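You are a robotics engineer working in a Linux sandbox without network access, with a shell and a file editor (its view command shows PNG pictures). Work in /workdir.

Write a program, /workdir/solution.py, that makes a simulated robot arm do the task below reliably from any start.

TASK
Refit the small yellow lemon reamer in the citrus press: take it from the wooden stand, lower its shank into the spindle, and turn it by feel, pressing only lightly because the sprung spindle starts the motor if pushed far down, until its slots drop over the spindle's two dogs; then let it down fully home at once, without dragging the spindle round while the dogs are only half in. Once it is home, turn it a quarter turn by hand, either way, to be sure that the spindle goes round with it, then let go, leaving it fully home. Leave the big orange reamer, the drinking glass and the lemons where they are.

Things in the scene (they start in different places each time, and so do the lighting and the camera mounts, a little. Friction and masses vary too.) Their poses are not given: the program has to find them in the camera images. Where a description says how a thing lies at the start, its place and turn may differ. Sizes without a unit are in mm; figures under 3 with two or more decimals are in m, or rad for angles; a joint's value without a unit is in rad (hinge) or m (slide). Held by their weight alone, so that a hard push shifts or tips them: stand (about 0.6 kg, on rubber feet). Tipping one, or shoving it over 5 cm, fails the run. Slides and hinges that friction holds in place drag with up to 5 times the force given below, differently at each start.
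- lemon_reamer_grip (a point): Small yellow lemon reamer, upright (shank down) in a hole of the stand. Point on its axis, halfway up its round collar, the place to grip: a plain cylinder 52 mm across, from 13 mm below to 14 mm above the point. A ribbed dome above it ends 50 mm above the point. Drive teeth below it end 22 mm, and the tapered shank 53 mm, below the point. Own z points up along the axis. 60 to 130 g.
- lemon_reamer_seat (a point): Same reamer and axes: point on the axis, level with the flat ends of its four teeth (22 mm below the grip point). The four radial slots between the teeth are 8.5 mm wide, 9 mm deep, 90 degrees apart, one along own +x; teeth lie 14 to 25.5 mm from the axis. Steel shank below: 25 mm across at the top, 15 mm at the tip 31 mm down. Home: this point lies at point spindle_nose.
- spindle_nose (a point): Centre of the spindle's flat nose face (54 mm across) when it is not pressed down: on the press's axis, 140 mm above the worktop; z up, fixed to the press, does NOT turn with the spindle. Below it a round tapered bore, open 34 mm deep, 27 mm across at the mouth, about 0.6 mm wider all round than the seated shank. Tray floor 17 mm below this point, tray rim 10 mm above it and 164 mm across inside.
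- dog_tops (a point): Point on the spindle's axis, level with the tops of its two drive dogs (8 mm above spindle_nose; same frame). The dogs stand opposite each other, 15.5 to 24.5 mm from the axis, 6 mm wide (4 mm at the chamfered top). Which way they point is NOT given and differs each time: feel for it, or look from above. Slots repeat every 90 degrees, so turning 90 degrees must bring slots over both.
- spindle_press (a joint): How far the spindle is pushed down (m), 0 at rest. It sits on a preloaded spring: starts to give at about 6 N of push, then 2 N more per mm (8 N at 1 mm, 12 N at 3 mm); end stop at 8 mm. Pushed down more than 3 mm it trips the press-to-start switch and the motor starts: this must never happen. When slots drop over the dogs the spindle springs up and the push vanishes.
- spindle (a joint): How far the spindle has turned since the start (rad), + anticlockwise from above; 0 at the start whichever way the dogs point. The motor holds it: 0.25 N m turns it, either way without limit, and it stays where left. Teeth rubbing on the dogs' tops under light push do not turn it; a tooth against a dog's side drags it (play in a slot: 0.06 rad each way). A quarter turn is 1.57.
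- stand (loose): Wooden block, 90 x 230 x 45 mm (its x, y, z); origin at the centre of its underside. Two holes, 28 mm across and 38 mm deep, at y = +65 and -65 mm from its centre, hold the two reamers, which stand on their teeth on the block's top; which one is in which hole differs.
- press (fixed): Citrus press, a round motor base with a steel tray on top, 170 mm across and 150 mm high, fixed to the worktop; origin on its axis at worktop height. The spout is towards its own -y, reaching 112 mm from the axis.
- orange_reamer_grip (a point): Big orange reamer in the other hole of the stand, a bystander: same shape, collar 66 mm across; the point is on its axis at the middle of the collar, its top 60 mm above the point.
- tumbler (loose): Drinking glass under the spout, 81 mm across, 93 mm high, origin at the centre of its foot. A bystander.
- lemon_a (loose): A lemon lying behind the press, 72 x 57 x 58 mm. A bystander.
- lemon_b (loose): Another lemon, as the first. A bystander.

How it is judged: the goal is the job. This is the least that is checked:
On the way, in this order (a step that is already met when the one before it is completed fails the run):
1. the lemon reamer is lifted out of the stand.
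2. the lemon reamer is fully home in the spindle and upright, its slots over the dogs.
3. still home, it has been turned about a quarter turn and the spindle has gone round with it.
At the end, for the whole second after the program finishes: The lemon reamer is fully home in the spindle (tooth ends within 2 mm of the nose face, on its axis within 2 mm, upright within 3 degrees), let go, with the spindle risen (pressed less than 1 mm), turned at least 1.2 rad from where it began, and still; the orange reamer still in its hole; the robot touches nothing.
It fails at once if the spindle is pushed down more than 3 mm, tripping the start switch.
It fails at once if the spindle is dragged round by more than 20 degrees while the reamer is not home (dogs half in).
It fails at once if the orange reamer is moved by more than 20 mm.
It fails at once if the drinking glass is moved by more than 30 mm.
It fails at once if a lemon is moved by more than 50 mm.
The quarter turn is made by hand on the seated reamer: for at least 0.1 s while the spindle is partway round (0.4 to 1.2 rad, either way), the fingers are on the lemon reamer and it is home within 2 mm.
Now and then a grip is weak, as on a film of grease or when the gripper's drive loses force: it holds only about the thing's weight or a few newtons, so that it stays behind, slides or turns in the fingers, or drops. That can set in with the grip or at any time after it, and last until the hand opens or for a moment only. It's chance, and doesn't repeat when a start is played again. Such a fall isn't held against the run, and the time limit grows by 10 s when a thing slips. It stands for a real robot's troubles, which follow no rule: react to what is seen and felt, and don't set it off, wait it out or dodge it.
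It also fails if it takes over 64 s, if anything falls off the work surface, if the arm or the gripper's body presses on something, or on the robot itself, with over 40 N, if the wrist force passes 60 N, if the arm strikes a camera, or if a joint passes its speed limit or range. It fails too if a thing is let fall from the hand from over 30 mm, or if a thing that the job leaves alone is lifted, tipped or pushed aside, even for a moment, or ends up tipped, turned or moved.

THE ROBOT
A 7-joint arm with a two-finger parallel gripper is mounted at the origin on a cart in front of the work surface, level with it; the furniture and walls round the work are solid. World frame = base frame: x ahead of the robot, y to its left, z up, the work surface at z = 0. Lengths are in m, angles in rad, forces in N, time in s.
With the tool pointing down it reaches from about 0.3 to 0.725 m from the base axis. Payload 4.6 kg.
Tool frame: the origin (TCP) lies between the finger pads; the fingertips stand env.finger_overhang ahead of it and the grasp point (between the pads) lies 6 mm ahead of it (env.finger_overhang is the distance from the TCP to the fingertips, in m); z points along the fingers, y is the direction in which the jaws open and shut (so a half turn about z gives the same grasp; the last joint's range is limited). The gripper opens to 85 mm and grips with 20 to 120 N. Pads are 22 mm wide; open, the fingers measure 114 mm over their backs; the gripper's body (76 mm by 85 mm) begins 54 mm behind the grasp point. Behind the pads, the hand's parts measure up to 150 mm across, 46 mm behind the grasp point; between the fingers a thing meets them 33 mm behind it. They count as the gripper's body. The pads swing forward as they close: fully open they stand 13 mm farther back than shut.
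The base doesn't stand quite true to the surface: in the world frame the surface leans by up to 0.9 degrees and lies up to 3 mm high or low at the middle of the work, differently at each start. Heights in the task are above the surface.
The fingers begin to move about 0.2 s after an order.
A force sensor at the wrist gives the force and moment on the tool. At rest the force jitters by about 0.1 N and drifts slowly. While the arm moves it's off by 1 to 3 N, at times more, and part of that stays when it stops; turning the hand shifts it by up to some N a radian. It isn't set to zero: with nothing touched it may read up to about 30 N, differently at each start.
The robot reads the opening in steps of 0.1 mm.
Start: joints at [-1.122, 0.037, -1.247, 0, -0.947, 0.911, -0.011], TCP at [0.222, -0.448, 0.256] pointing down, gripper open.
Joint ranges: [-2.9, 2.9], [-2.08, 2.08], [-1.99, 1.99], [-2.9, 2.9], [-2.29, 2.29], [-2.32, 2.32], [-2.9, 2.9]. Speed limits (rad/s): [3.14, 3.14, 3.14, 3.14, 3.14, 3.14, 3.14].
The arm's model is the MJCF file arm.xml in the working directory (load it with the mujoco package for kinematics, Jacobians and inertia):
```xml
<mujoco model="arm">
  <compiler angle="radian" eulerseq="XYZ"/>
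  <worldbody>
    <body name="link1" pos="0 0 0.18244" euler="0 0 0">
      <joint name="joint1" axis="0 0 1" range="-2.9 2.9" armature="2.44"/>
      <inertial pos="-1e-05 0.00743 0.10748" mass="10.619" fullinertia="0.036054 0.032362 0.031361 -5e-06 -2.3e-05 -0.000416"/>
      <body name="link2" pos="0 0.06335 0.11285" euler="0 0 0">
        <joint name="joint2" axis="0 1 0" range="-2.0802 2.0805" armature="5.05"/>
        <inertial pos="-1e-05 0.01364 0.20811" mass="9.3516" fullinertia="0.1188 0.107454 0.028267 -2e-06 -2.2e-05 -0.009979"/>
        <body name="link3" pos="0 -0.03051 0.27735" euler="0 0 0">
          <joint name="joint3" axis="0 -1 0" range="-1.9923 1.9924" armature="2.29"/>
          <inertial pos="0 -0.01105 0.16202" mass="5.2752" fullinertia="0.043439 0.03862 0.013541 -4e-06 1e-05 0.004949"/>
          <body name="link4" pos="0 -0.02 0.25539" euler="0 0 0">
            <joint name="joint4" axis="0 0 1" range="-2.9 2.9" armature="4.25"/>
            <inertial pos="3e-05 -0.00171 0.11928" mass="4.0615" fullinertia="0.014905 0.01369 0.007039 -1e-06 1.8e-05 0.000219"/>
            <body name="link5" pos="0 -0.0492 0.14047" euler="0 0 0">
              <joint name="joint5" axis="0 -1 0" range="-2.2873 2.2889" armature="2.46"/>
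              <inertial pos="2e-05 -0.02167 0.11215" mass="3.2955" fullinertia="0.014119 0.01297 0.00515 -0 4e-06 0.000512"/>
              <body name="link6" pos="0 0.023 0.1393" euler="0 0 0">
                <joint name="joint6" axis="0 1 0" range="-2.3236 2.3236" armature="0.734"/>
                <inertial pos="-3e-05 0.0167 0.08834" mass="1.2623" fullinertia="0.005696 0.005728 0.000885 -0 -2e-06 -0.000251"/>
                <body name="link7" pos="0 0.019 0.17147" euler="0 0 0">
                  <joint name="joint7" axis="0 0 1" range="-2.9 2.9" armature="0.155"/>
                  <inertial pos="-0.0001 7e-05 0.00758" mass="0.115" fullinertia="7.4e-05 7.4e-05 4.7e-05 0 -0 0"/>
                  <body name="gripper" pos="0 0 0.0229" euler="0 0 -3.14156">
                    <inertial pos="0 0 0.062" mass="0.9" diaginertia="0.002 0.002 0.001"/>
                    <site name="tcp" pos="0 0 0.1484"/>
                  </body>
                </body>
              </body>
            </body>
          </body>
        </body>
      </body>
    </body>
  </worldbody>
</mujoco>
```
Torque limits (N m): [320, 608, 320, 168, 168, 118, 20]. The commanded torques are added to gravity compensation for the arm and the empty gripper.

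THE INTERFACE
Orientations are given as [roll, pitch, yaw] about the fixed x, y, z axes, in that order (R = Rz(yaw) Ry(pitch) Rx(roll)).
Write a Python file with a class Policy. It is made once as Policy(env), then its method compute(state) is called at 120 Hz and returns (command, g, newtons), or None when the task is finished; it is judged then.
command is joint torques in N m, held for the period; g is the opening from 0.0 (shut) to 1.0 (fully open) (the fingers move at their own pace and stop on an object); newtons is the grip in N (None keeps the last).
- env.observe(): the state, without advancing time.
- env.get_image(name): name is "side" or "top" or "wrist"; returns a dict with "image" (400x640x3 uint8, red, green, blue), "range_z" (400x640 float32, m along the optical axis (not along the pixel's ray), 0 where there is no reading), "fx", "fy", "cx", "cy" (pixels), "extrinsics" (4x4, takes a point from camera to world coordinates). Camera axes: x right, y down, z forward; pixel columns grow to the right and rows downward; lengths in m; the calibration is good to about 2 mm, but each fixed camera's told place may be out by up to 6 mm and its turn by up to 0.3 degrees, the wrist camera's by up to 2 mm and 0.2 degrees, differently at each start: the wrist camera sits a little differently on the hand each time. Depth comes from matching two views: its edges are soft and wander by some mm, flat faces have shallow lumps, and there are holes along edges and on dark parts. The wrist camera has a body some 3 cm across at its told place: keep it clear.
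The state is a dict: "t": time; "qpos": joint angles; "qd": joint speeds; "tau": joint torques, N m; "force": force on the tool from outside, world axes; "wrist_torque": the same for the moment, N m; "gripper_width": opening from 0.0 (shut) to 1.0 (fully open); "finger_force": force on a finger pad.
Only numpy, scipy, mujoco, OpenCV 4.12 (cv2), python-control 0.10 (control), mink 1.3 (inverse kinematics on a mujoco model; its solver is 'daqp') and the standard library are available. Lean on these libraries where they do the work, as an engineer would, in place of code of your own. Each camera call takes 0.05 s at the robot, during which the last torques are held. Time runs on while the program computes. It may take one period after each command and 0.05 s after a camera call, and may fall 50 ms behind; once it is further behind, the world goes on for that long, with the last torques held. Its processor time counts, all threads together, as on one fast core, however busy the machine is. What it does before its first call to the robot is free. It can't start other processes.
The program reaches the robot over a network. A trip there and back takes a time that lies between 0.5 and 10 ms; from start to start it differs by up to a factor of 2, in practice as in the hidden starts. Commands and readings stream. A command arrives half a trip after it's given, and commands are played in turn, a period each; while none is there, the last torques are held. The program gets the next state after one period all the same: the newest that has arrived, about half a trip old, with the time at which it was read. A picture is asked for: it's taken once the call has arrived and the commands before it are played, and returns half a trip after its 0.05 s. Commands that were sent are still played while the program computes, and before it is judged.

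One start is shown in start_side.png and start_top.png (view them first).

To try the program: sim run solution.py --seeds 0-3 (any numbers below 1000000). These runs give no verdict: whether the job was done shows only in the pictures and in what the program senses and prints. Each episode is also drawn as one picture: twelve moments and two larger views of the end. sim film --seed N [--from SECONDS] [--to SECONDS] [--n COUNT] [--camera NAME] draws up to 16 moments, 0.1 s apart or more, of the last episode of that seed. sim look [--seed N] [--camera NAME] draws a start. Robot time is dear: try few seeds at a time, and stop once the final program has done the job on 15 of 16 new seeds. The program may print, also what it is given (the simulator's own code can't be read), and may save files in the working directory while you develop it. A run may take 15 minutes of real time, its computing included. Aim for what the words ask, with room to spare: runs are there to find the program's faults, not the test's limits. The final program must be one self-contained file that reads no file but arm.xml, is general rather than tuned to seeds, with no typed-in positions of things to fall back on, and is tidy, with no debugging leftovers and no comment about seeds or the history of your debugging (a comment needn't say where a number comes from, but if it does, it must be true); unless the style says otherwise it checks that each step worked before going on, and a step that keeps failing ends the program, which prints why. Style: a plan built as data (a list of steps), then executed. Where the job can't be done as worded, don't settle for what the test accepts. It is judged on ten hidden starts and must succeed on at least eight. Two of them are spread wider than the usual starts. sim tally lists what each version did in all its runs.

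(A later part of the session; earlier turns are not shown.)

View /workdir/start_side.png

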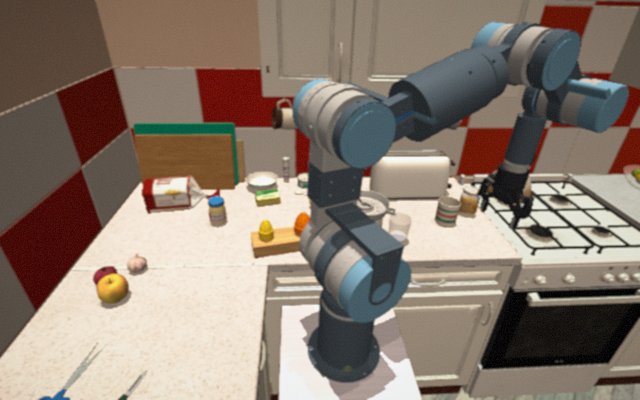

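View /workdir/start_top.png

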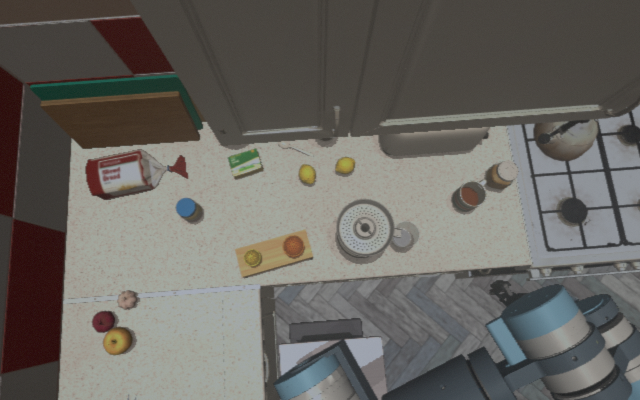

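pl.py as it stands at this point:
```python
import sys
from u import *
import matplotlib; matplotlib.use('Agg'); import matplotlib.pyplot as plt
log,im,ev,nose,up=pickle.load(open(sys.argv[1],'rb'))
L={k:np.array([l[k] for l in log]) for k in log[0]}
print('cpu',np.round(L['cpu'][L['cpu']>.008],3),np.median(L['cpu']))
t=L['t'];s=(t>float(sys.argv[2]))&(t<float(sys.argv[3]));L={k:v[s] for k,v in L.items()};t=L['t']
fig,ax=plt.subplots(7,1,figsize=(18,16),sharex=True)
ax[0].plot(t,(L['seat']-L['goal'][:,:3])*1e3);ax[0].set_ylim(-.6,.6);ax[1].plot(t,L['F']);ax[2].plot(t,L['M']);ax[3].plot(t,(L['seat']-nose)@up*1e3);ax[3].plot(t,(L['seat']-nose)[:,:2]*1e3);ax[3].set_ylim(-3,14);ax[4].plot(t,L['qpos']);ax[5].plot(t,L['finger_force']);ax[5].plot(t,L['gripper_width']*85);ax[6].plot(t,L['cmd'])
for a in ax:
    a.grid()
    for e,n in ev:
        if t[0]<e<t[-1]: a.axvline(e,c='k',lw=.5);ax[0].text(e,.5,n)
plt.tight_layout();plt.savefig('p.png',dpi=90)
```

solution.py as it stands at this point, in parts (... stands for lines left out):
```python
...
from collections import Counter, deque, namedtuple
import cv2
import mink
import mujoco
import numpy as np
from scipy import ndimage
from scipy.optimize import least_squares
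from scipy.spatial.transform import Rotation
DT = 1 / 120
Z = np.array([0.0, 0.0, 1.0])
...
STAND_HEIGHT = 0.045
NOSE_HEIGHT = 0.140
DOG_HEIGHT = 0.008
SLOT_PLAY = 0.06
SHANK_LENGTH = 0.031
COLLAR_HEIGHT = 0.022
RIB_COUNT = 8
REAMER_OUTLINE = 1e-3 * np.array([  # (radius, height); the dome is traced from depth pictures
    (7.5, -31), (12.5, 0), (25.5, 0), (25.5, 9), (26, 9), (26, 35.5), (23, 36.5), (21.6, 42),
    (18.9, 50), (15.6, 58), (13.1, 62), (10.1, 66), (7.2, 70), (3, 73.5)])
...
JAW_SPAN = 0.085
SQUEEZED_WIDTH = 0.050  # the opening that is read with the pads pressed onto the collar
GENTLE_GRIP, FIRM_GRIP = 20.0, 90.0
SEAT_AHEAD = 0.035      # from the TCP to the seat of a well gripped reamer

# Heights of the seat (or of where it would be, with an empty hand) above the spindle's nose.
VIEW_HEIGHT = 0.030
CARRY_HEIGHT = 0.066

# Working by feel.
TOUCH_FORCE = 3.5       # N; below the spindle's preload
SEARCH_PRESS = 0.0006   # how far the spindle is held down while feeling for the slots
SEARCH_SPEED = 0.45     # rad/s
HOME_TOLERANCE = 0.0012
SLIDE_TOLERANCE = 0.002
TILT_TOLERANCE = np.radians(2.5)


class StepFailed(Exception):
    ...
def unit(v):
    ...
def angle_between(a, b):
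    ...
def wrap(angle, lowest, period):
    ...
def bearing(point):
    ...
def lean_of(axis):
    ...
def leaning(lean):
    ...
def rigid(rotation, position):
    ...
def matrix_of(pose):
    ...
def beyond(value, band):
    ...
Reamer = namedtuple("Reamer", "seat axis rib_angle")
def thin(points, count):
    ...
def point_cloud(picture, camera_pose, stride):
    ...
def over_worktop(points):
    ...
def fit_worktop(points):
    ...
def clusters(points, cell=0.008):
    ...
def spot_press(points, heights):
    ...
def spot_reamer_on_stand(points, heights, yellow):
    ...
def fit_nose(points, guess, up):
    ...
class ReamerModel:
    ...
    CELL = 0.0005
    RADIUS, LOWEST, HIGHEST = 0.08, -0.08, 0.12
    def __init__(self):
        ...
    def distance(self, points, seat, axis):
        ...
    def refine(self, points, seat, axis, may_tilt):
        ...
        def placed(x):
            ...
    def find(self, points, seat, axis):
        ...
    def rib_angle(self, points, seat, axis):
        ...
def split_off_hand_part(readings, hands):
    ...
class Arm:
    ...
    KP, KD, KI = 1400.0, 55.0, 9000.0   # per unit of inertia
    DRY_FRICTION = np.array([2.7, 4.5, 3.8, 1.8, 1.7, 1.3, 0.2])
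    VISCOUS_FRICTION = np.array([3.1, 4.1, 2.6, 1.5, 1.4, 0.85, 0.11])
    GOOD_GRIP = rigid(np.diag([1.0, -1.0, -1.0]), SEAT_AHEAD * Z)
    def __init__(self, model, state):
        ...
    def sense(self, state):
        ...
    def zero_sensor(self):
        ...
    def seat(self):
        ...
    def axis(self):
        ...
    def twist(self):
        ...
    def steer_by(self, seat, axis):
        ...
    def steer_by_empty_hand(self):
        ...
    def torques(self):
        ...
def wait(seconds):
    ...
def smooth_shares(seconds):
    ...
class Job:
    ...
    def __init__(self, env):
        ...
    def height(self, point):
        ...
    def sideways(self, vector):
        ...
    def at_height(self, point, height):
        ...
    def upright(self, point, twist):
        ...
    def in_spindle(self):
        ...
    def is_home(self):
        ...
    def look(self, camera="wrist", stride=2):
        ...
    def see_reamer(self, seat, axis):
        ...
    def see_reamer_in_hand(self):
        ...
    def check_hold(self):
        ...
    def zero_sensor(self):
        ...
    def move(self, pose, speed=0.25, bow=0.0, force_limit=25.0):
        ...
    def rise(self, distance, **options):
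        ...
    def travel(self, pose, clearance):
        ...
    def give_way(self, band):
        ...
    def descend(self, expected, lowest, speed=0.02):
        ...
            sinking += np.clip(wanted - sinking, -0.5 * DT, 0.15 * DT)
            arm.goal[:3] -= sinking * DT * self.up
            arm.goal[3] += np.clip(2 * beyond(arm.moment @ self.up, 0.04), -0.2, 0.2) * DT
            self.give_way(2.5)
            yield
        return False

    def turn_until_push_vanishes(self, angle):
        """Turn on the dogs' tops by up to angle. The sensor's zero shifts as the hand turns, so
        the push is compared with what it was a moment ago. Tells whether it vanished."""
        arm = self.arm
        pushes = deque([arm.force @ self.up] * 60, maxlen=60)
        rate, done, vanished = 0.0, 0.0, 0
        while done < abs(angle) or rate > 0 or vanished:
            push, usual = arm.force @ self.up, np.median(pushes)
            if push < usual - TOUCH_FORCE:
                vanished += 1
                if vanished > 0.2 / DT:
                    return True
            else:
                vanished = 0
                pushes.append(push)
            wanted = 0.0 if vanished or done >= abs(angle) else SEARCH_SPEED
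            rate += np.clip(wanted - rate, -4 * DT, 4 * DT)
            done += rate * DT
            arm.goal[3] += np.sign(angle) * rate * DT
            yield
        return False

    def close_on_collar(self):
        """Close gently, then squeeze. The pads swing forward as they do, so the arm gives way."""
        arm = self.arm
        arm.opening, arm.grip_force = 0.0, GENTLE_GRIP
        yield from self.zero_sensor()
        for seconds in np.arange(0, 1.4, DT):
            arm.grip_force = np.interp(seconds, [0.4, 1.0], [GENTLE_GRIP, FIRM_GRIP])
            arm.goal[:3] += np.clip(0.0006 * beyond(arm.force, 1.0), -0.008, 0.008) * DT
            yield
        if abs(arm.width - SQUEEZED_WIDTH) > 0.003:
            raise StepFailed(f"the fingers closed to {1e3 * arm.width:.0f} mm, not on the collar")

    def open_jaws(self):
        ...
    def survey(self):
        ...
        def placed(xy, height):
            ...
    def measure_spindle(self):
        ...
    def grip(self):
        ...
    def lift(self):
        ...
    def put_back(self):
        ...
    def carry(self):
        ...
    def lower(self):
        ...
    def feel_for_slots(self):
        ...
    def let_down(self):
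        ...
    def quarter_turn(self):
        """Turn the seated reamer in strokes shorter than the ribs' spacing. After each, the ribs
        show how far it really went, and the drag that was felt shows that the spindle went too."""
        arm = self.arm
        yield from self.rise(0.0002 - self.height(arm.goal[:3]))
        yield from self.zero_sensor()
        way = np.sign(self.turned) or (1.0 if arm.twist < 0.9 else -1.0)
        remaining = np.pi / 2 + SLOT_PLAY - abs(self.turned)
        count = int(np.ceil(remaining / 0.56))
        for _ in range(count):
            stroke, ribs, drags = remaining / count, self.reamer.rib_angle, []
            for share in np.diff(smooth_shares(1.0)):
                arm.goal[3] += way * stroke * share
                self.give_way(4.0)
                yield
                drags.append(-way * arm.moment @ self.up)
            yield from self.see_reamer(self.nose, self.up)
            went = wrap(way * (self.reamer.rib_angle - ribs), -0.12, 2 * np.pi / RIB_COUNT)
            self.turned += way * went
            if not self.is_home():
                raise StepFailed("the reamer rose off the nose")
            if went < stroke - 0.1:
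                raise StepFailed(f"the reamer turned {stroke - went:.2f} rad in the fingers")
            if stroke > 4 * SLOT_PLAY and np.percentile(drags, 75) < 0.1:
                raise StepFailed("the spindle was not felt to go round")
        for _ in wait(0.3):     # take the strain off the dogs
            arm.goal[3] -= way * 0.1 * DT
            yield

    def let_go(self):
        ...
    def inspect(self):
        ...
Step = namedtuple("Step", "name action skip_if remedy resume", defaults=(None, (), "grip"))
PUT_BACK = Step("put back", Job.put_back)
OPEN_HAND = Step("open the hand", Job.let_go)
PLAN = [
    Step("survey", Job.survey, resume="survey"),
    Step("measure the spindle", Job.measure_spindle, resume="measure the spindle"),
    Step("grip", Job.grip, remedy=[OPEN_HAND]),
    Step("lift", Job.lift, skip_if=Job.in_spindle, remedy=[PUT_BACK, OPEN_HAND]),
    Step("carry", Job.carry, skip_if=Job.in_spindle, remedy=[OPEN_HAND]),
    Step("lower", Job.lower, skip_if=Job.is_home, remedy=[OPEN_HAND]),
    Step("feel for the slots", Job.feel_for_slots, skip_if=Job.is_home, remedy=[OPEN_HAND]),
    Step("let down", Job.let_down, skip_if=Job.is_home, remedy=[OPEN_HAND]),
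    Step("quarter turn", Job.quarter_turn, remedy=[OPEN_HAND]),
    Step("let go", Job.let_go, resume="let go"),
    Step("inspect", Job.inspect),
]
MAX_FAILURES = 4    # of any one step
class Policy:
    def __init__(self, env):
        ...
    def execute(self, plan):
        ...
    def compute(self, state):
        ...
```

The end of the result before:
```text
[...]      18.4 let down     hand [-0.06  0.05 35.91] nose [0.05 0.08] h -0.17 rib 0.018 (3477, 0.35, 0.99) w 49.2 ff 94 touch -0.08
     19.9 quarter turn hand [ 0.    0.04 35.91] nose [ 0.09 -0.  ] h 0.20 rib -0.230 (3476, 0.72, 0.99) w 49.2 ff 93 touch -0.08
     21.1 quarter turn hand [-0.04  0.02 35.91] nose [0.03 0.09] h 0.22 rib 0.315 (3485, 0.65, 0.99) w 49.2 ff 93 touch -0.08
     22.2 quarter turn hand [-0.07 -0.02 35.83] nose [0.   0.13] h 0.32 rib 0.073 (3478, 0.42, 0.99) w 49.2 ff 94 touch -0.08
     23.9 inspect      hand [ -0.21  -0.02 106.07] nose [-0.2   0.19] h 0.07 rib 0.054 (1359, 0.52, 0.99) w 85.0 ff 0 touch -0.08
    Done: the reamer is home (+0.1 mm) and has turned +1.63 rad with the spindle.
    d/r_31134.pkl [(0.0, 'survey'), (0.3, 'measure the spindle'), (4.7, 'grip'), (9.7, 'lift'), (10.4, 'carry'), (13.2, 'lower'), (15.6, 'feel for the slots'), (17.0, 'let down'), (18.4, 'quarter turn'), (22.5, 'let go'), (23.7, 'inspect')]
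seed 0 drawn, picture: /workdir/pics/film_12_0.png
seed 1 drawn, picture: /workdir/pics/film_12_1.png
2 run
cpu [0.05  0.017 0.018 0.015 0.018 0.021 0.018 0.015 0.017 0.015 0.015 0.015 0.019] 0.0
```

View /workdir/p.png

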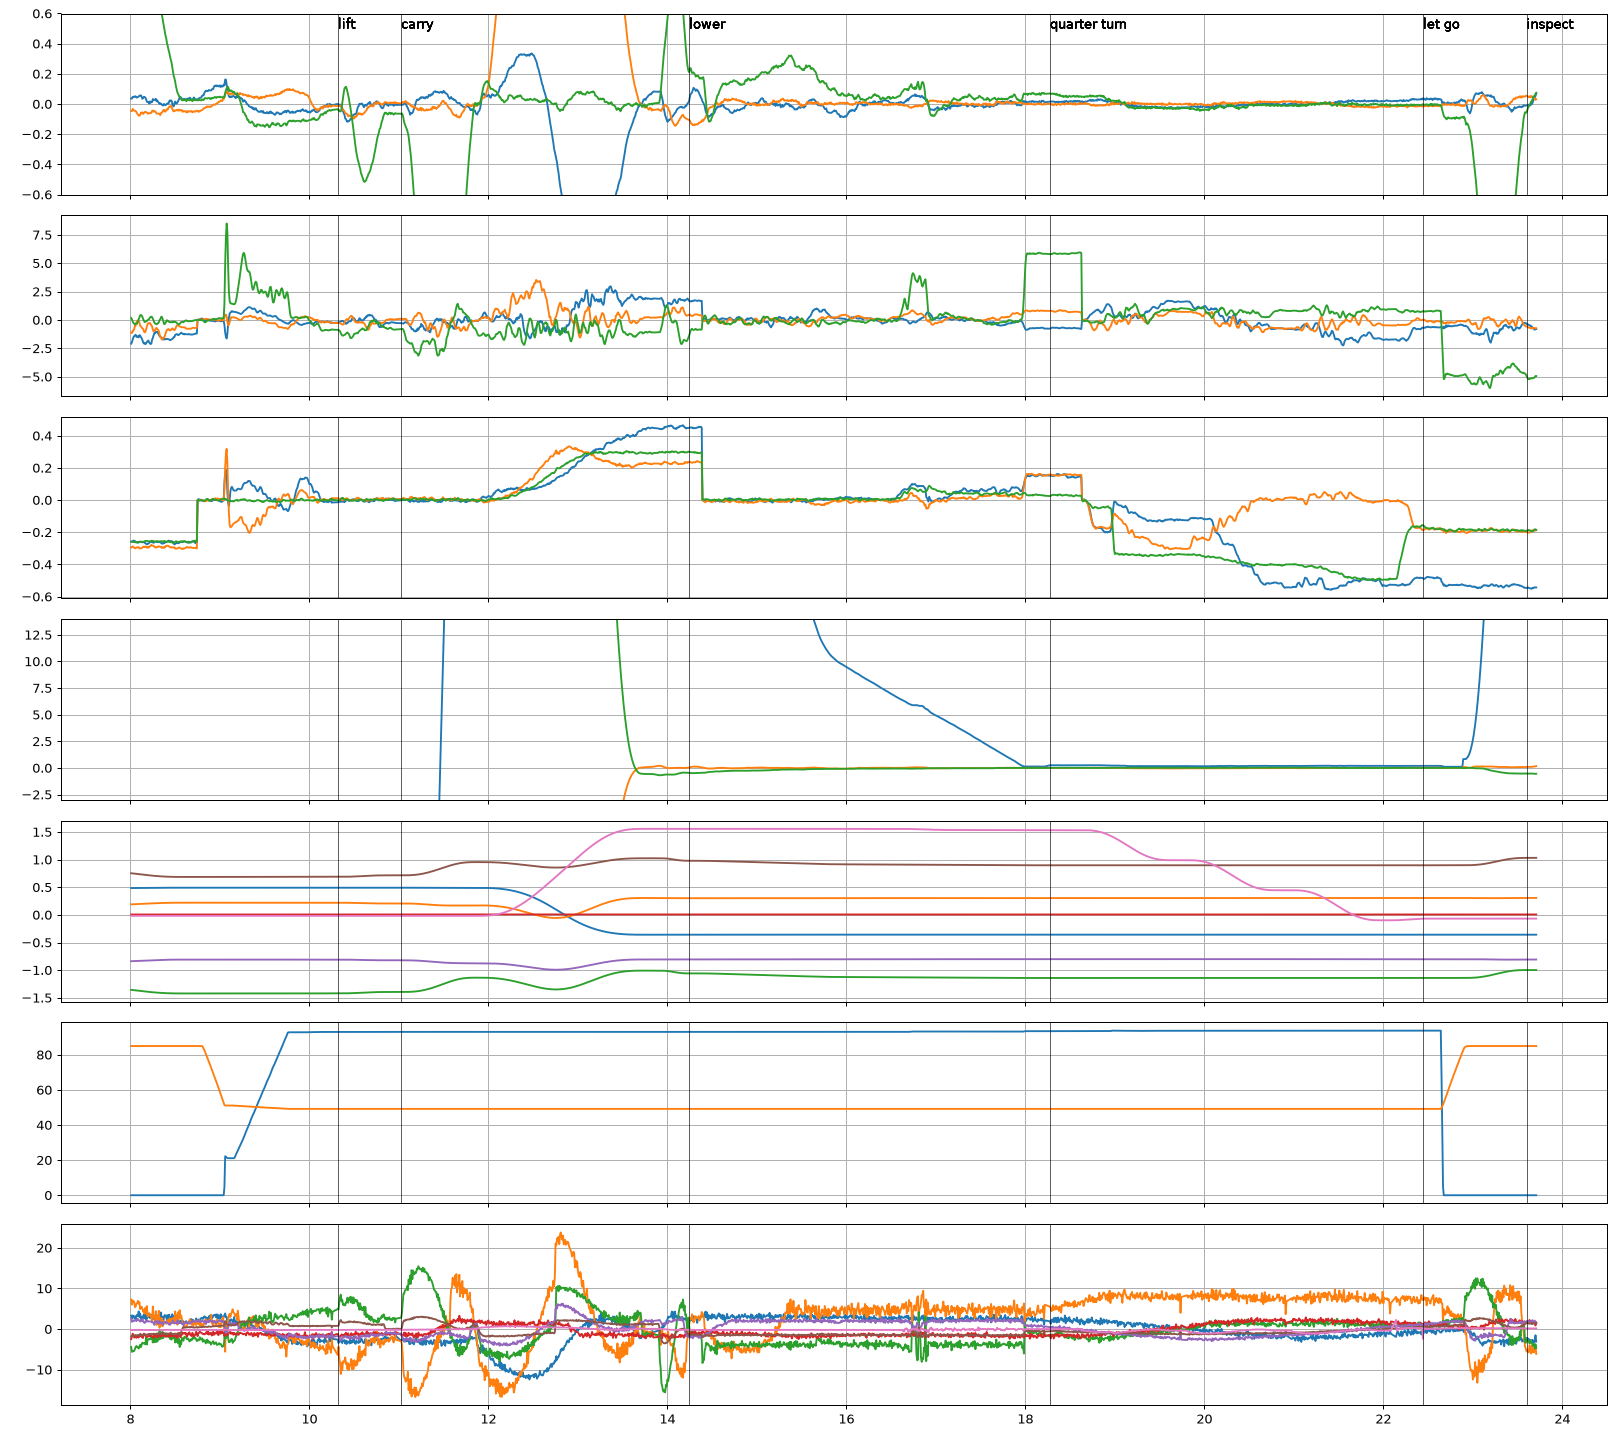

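```bash
cd /workdir; python pl.py d/r_31134.pkl 14.5 23
```

View /workdir/p.png

View /workdir/pics/film_12_1.png

```text
cpu [0.051 0.019 0.021 0.018 0.021 0.015 0.016 0.019 0.016 0.018 0.025 0.019 0.017 0.017] 0.0
```

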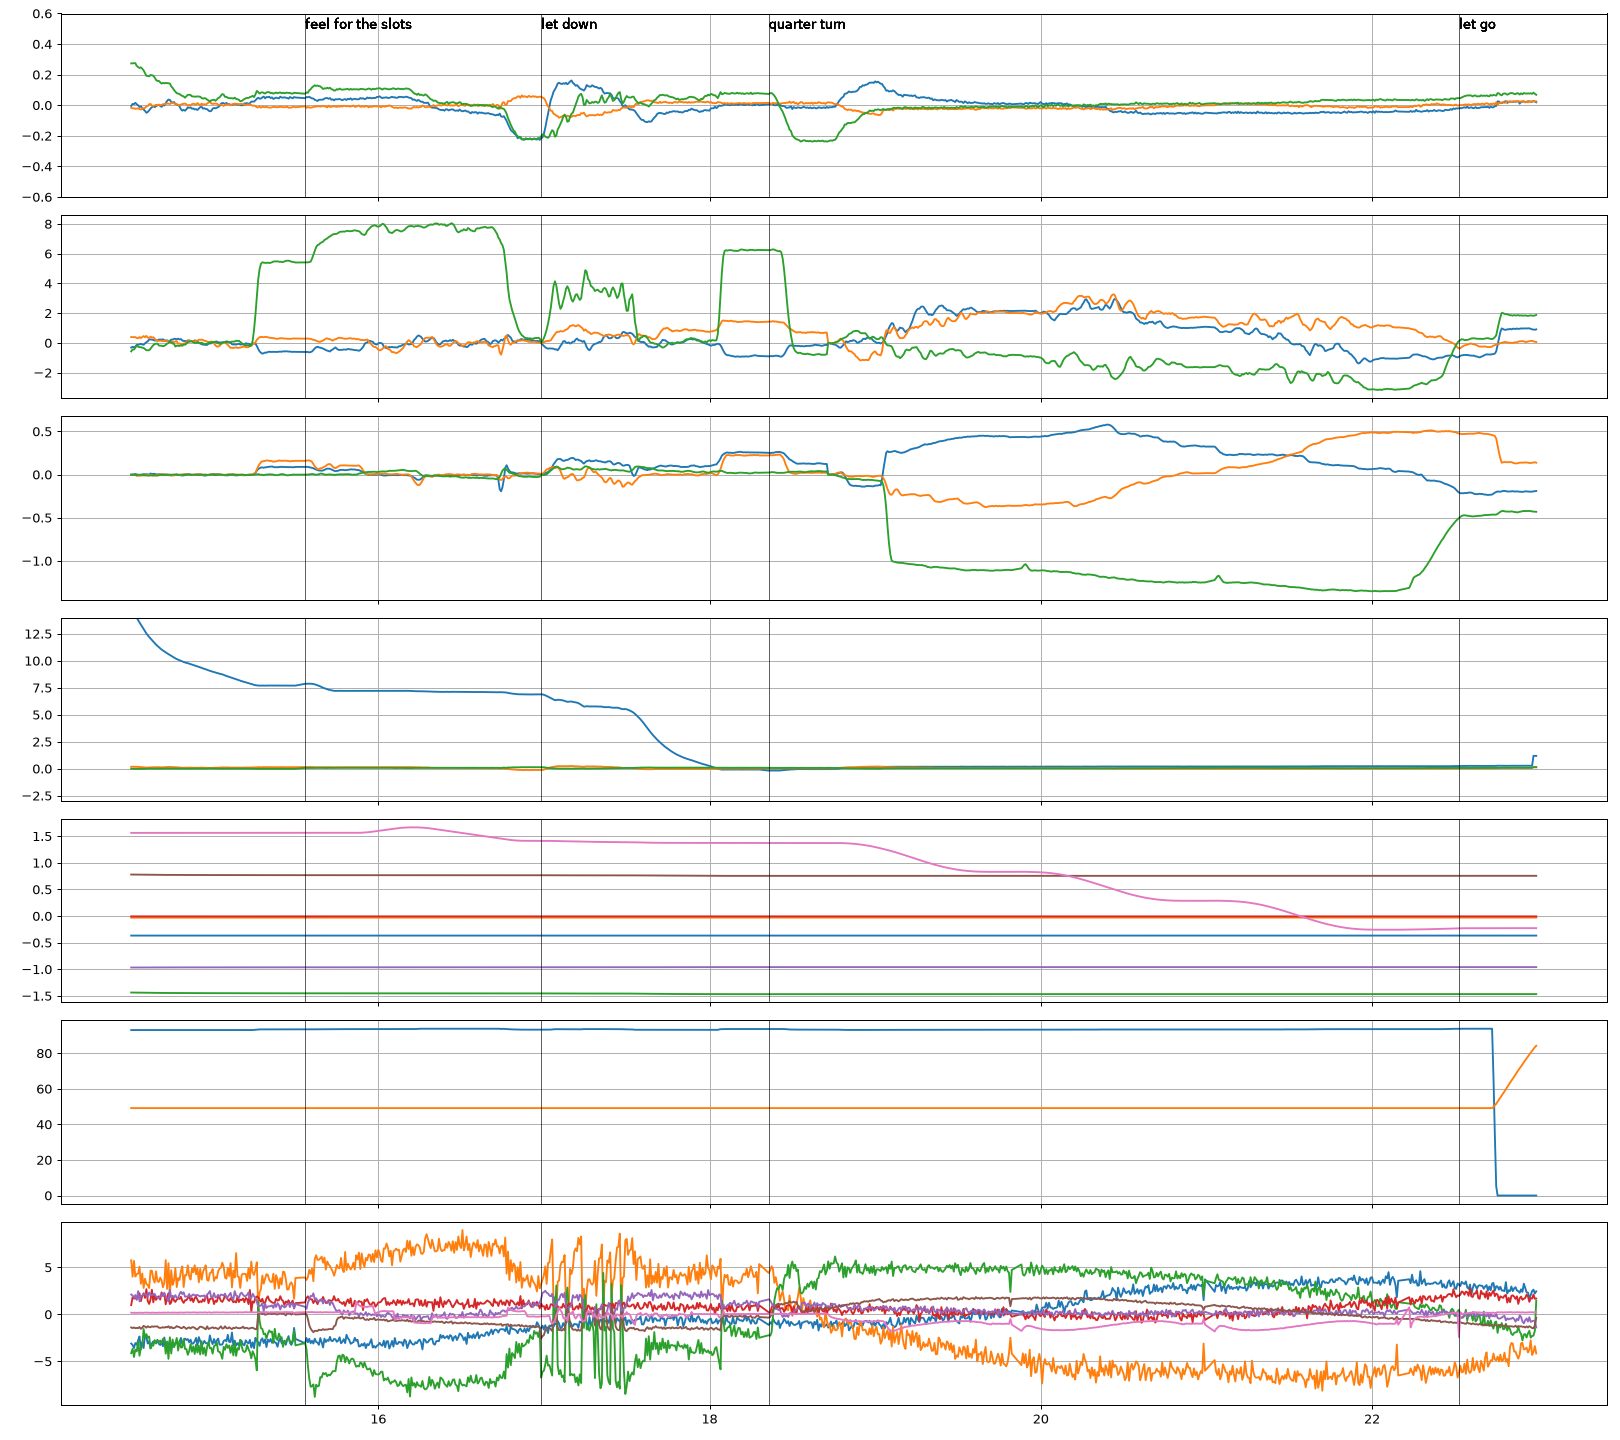

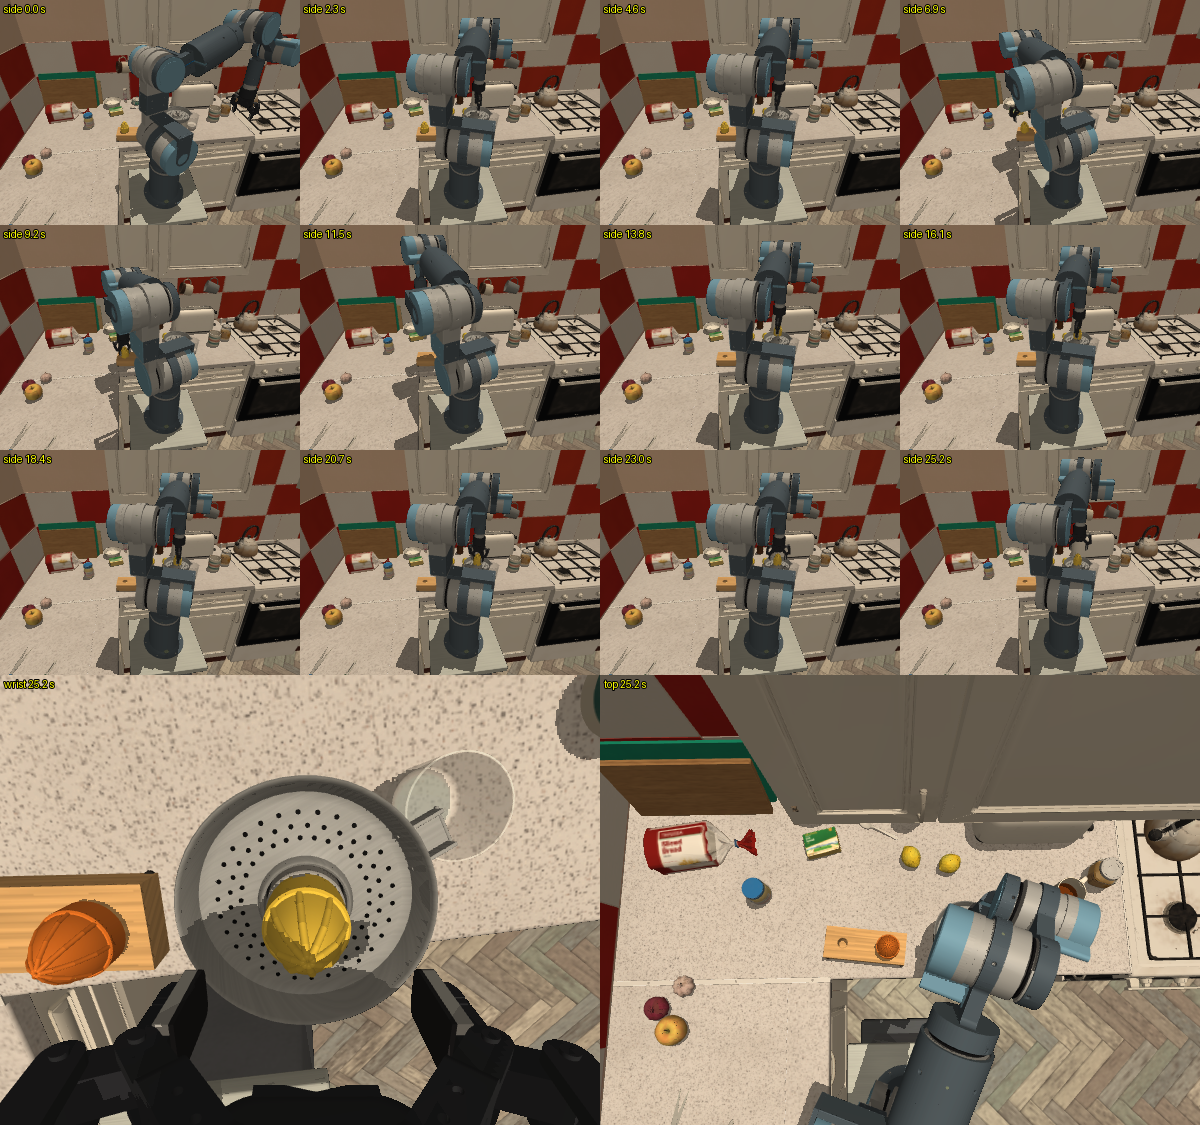

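```bash
cd /workdir; python - <<'E'
s=open('solution.py').read()
a=s.index("    def turn_until_push_vanishes");b=s.index("    def close_on_collar")
s=s[:a]+'''    def turn_until_push_vanishes(self, angle):
        """Turn on the dogs' tops by up to angle; if the push vanishes, go on to the middle of the
        slot and say so. The sensor's zero shifts as the hand turns, so the push is compared with
        what it was a moment ago."""
        arm = self.arm
        pushes = deque([arm.force @ self.up] * 60, maxlen=60)
        rate, done, last_pushed_at, vanished = 0.0, 0.0, 0.0, 0
        while done < abs(angle) or rate > 0 or vanished:
            push = arm.force @ self.up
            if push < np.median(pushes) - TOUCH_FORCE:
                vanished += 1
                if vanished > 0.3 / DT:
                    return True
            else:
                vanished, last_pushed_at = 0, done
                pushes.append(push)
            end = last_pushed_at + SLOT_PLAY if vanished else abs(angle)
            rate += np.clip((SEARCH_SPEED if done < end else 0.0) - rate, -4 * DT, 4 * DT)
            done += rate * DT
            arm.goal[3] += np.sign(angle) * rate * DT
            yield
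        return False

'''+s[b:]
s=s.replace("SEARCH_PRESS = 0.0006","SEARCH_PRESS = 0.0005")
s=s.replace("self.rise(0.0002 - self.height(arm.goal[:3]))","self.rise(0.0004)")
open('solution.py','w').write(s)
E
cat solution.py devtail.py > dev.py; echo "VERB=False" >> dev.py; sim run dev.py --seeds 2-9 | grep -v drawn
```

```text
seed 2: ran (25.57 s, 0.08 s of it while the program computed)
  peaks (forces smoothed over 0.04 s; joint_speed as a share of its limit): {'wrist_N': 6.87, 'joint_speed': 0.77}
  printed:
    Done: the reamer is home (+0.1 mm) and has turned +1.62 rad with the spindle.
    d/r_27656.pkl [(0.0, 'survey'), (0.3, 'measure the spindle'), (4.7, 'grip'), (9.5, 'lift'), (10.2, 'carry'), (12.8, 'lower'), (15.1, 'feel for the slots'), (17.8, 'let down'), (18.7, 'quarter turn'), (22.9, 'let go'), (24.0, 'inspect')]
seed 3: ran (24.76 s, 0.13 s of it while the program computed)
  peaks (forces smoothed over 0.04 s; joint_speed as a share of its limit): {'wrist_N': 6.3, 'joint_speed': 0.75}
  printed:
    Done: the reamer is home (+0.1 mm) and has turned +1.62 rad with the spindle.
    d/r_27454.pkl [(0.0, 'survey'), (0.3, 'measure the spindle'), (4.5, 'grip'), (9.3, 'lift'), (10.0, 'carry'), (12.6, 'lower'), (14.9, 'feel for the slots'), (16.9, 'let down'), (17.8, 'quarter turn'), (22.0, 'let go'), (23.2, 'inspect')]
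seed 4: ran (24.92 s, 0.08 s of it while the program computed)
  peaks (forces smoothed over 0.04 s; joint_speed as a share of its limit): {'wrist_N': 5.46, 'joint_speed': 0.74}
  printed:
    Done: the reamer is home (+0.2 mm) and has turned +1.63 rad with the spindle.
    d/r_30848.pkl [(0.0, 'survey'), (0.3, 'measure the spindle'), (5.1, 'grip'), (10.4, 'lift'), (11.1, 'carry'), (14.0, 'lower'), (18.0, 'quarter turn'), (22.2, 'let go'), (23.4, 'inspect')]
seed 5: ran (24.27 s, 0.1 s of it while the program computed)
  peaks (forces smoothed over 0.04 s; joint_speed as a share of its limit): {'wrist_N': 8.64, 'joint_speed': 0.74}
  printed:
    Done: the reamer is home (+0.1 mm) and has turned +1.62 rad with the spindle.
    d/r_27104.pkl [(0.0, 'survey'), (0.3, 'measure the spindle'), (4.8, 'grip'), (9.9, 'lift'), (10.7, 'carry'), (13.5, 'lower'), (17.4, 'quarter turn'), (21.6, 'let go'), (22.7, 'inspect')]
seed 6: ran (25.46 s, 0.09 s of it while the program computed)
  peaks (forces smoothed over 0.04 s; joint_speed as a share of its limit): {'wrist_N': 6.06, 'joint_speed': 0.74}
  printed:
    Done: the reamer is home (+0.2 mm) and has turned +1.63 rad with the spindle.
    d/r_29363.pkl [(0.0, 'survey'), (0.3, 'measure the spindle'), (4.8, 'grip'), (9.8, 'lift'), (10.6, 'carry'), (13.4, 'lower'), (15.8, 'feel for the slots'), (17.6, 'let down'), (18.6, 'quarter turn'), (22.7, 'let go'), (23.9, 'inspect')]
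seed 7: ran (26.73 s, 0.1 s of it while the program computed)
  peaks (forces smoothed over 0.04 s; joint_speed as a share of its limit): {'wrist_N': 7.29, 'joint_speed': 0.74}
  printed:
    Done: the reamer is home (+0.3 mm) and has turned +1.62 rad with the spindle.
    d/r_28560.pkl [(0.0, 'survey'), (0.3, 'measure the spindle'), (4.9, 'grip'), (9.8, 'lift'), (10.5, 'carry'), (13.2, 'lower'), (15.5, 'feel for the slots'), (18.9, 'let down'), (19.8, 'quarter turn'), (24.0, 'let go'), (25.2, 'inspect')]
seed 8: ran (24.31 s, 0.13 s of it while the program computed)
  peaks (forces smoothed over 0.04 s; joint_speed as a share of its limit): {'wrist_N': 5.62, 'joint_speed': 0.74}
  printed:
    Done: the reamer is home (+0.1 mm) and has turned +1.63 rad with the spindle.
    d/r_27688.pkl [(0.0, 'survey'), (0.3, 'measure the spindle'), (5.1, 'grip'), (10.1, 'lift'), (10.8, 'carry'), (13.4, 'lower'), (17.4, 'quarter turn'), (21.6, 'let go'), (22.7, 'inspect')]
seed 9: ran (27.47 s, 0.11 s of it while the program computed)
  peaks (forces smoothed over 0.04 s; joint_speed as a share of its limit): {'wrist_N': 13.09, 'joint_speed': 0.74}
  printed:
    Done: the reamer is home (+0.1 mm) and has turned +1.62 rad with the spindle.
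    d/r_28253.pkl [(0.0, 'survey'), (0.3, 'measure the spindle'), (5.3, 'grip'), (10.4, 'lift'), (11.1, 'carry'), (14.1, 'lower'), (16.4, 'feel for the slots'), (19.6, 'let down'), (20.6, 'quarter turn'), (24.7, 'let go'), (25.9, 'inspect')]
8 run
```

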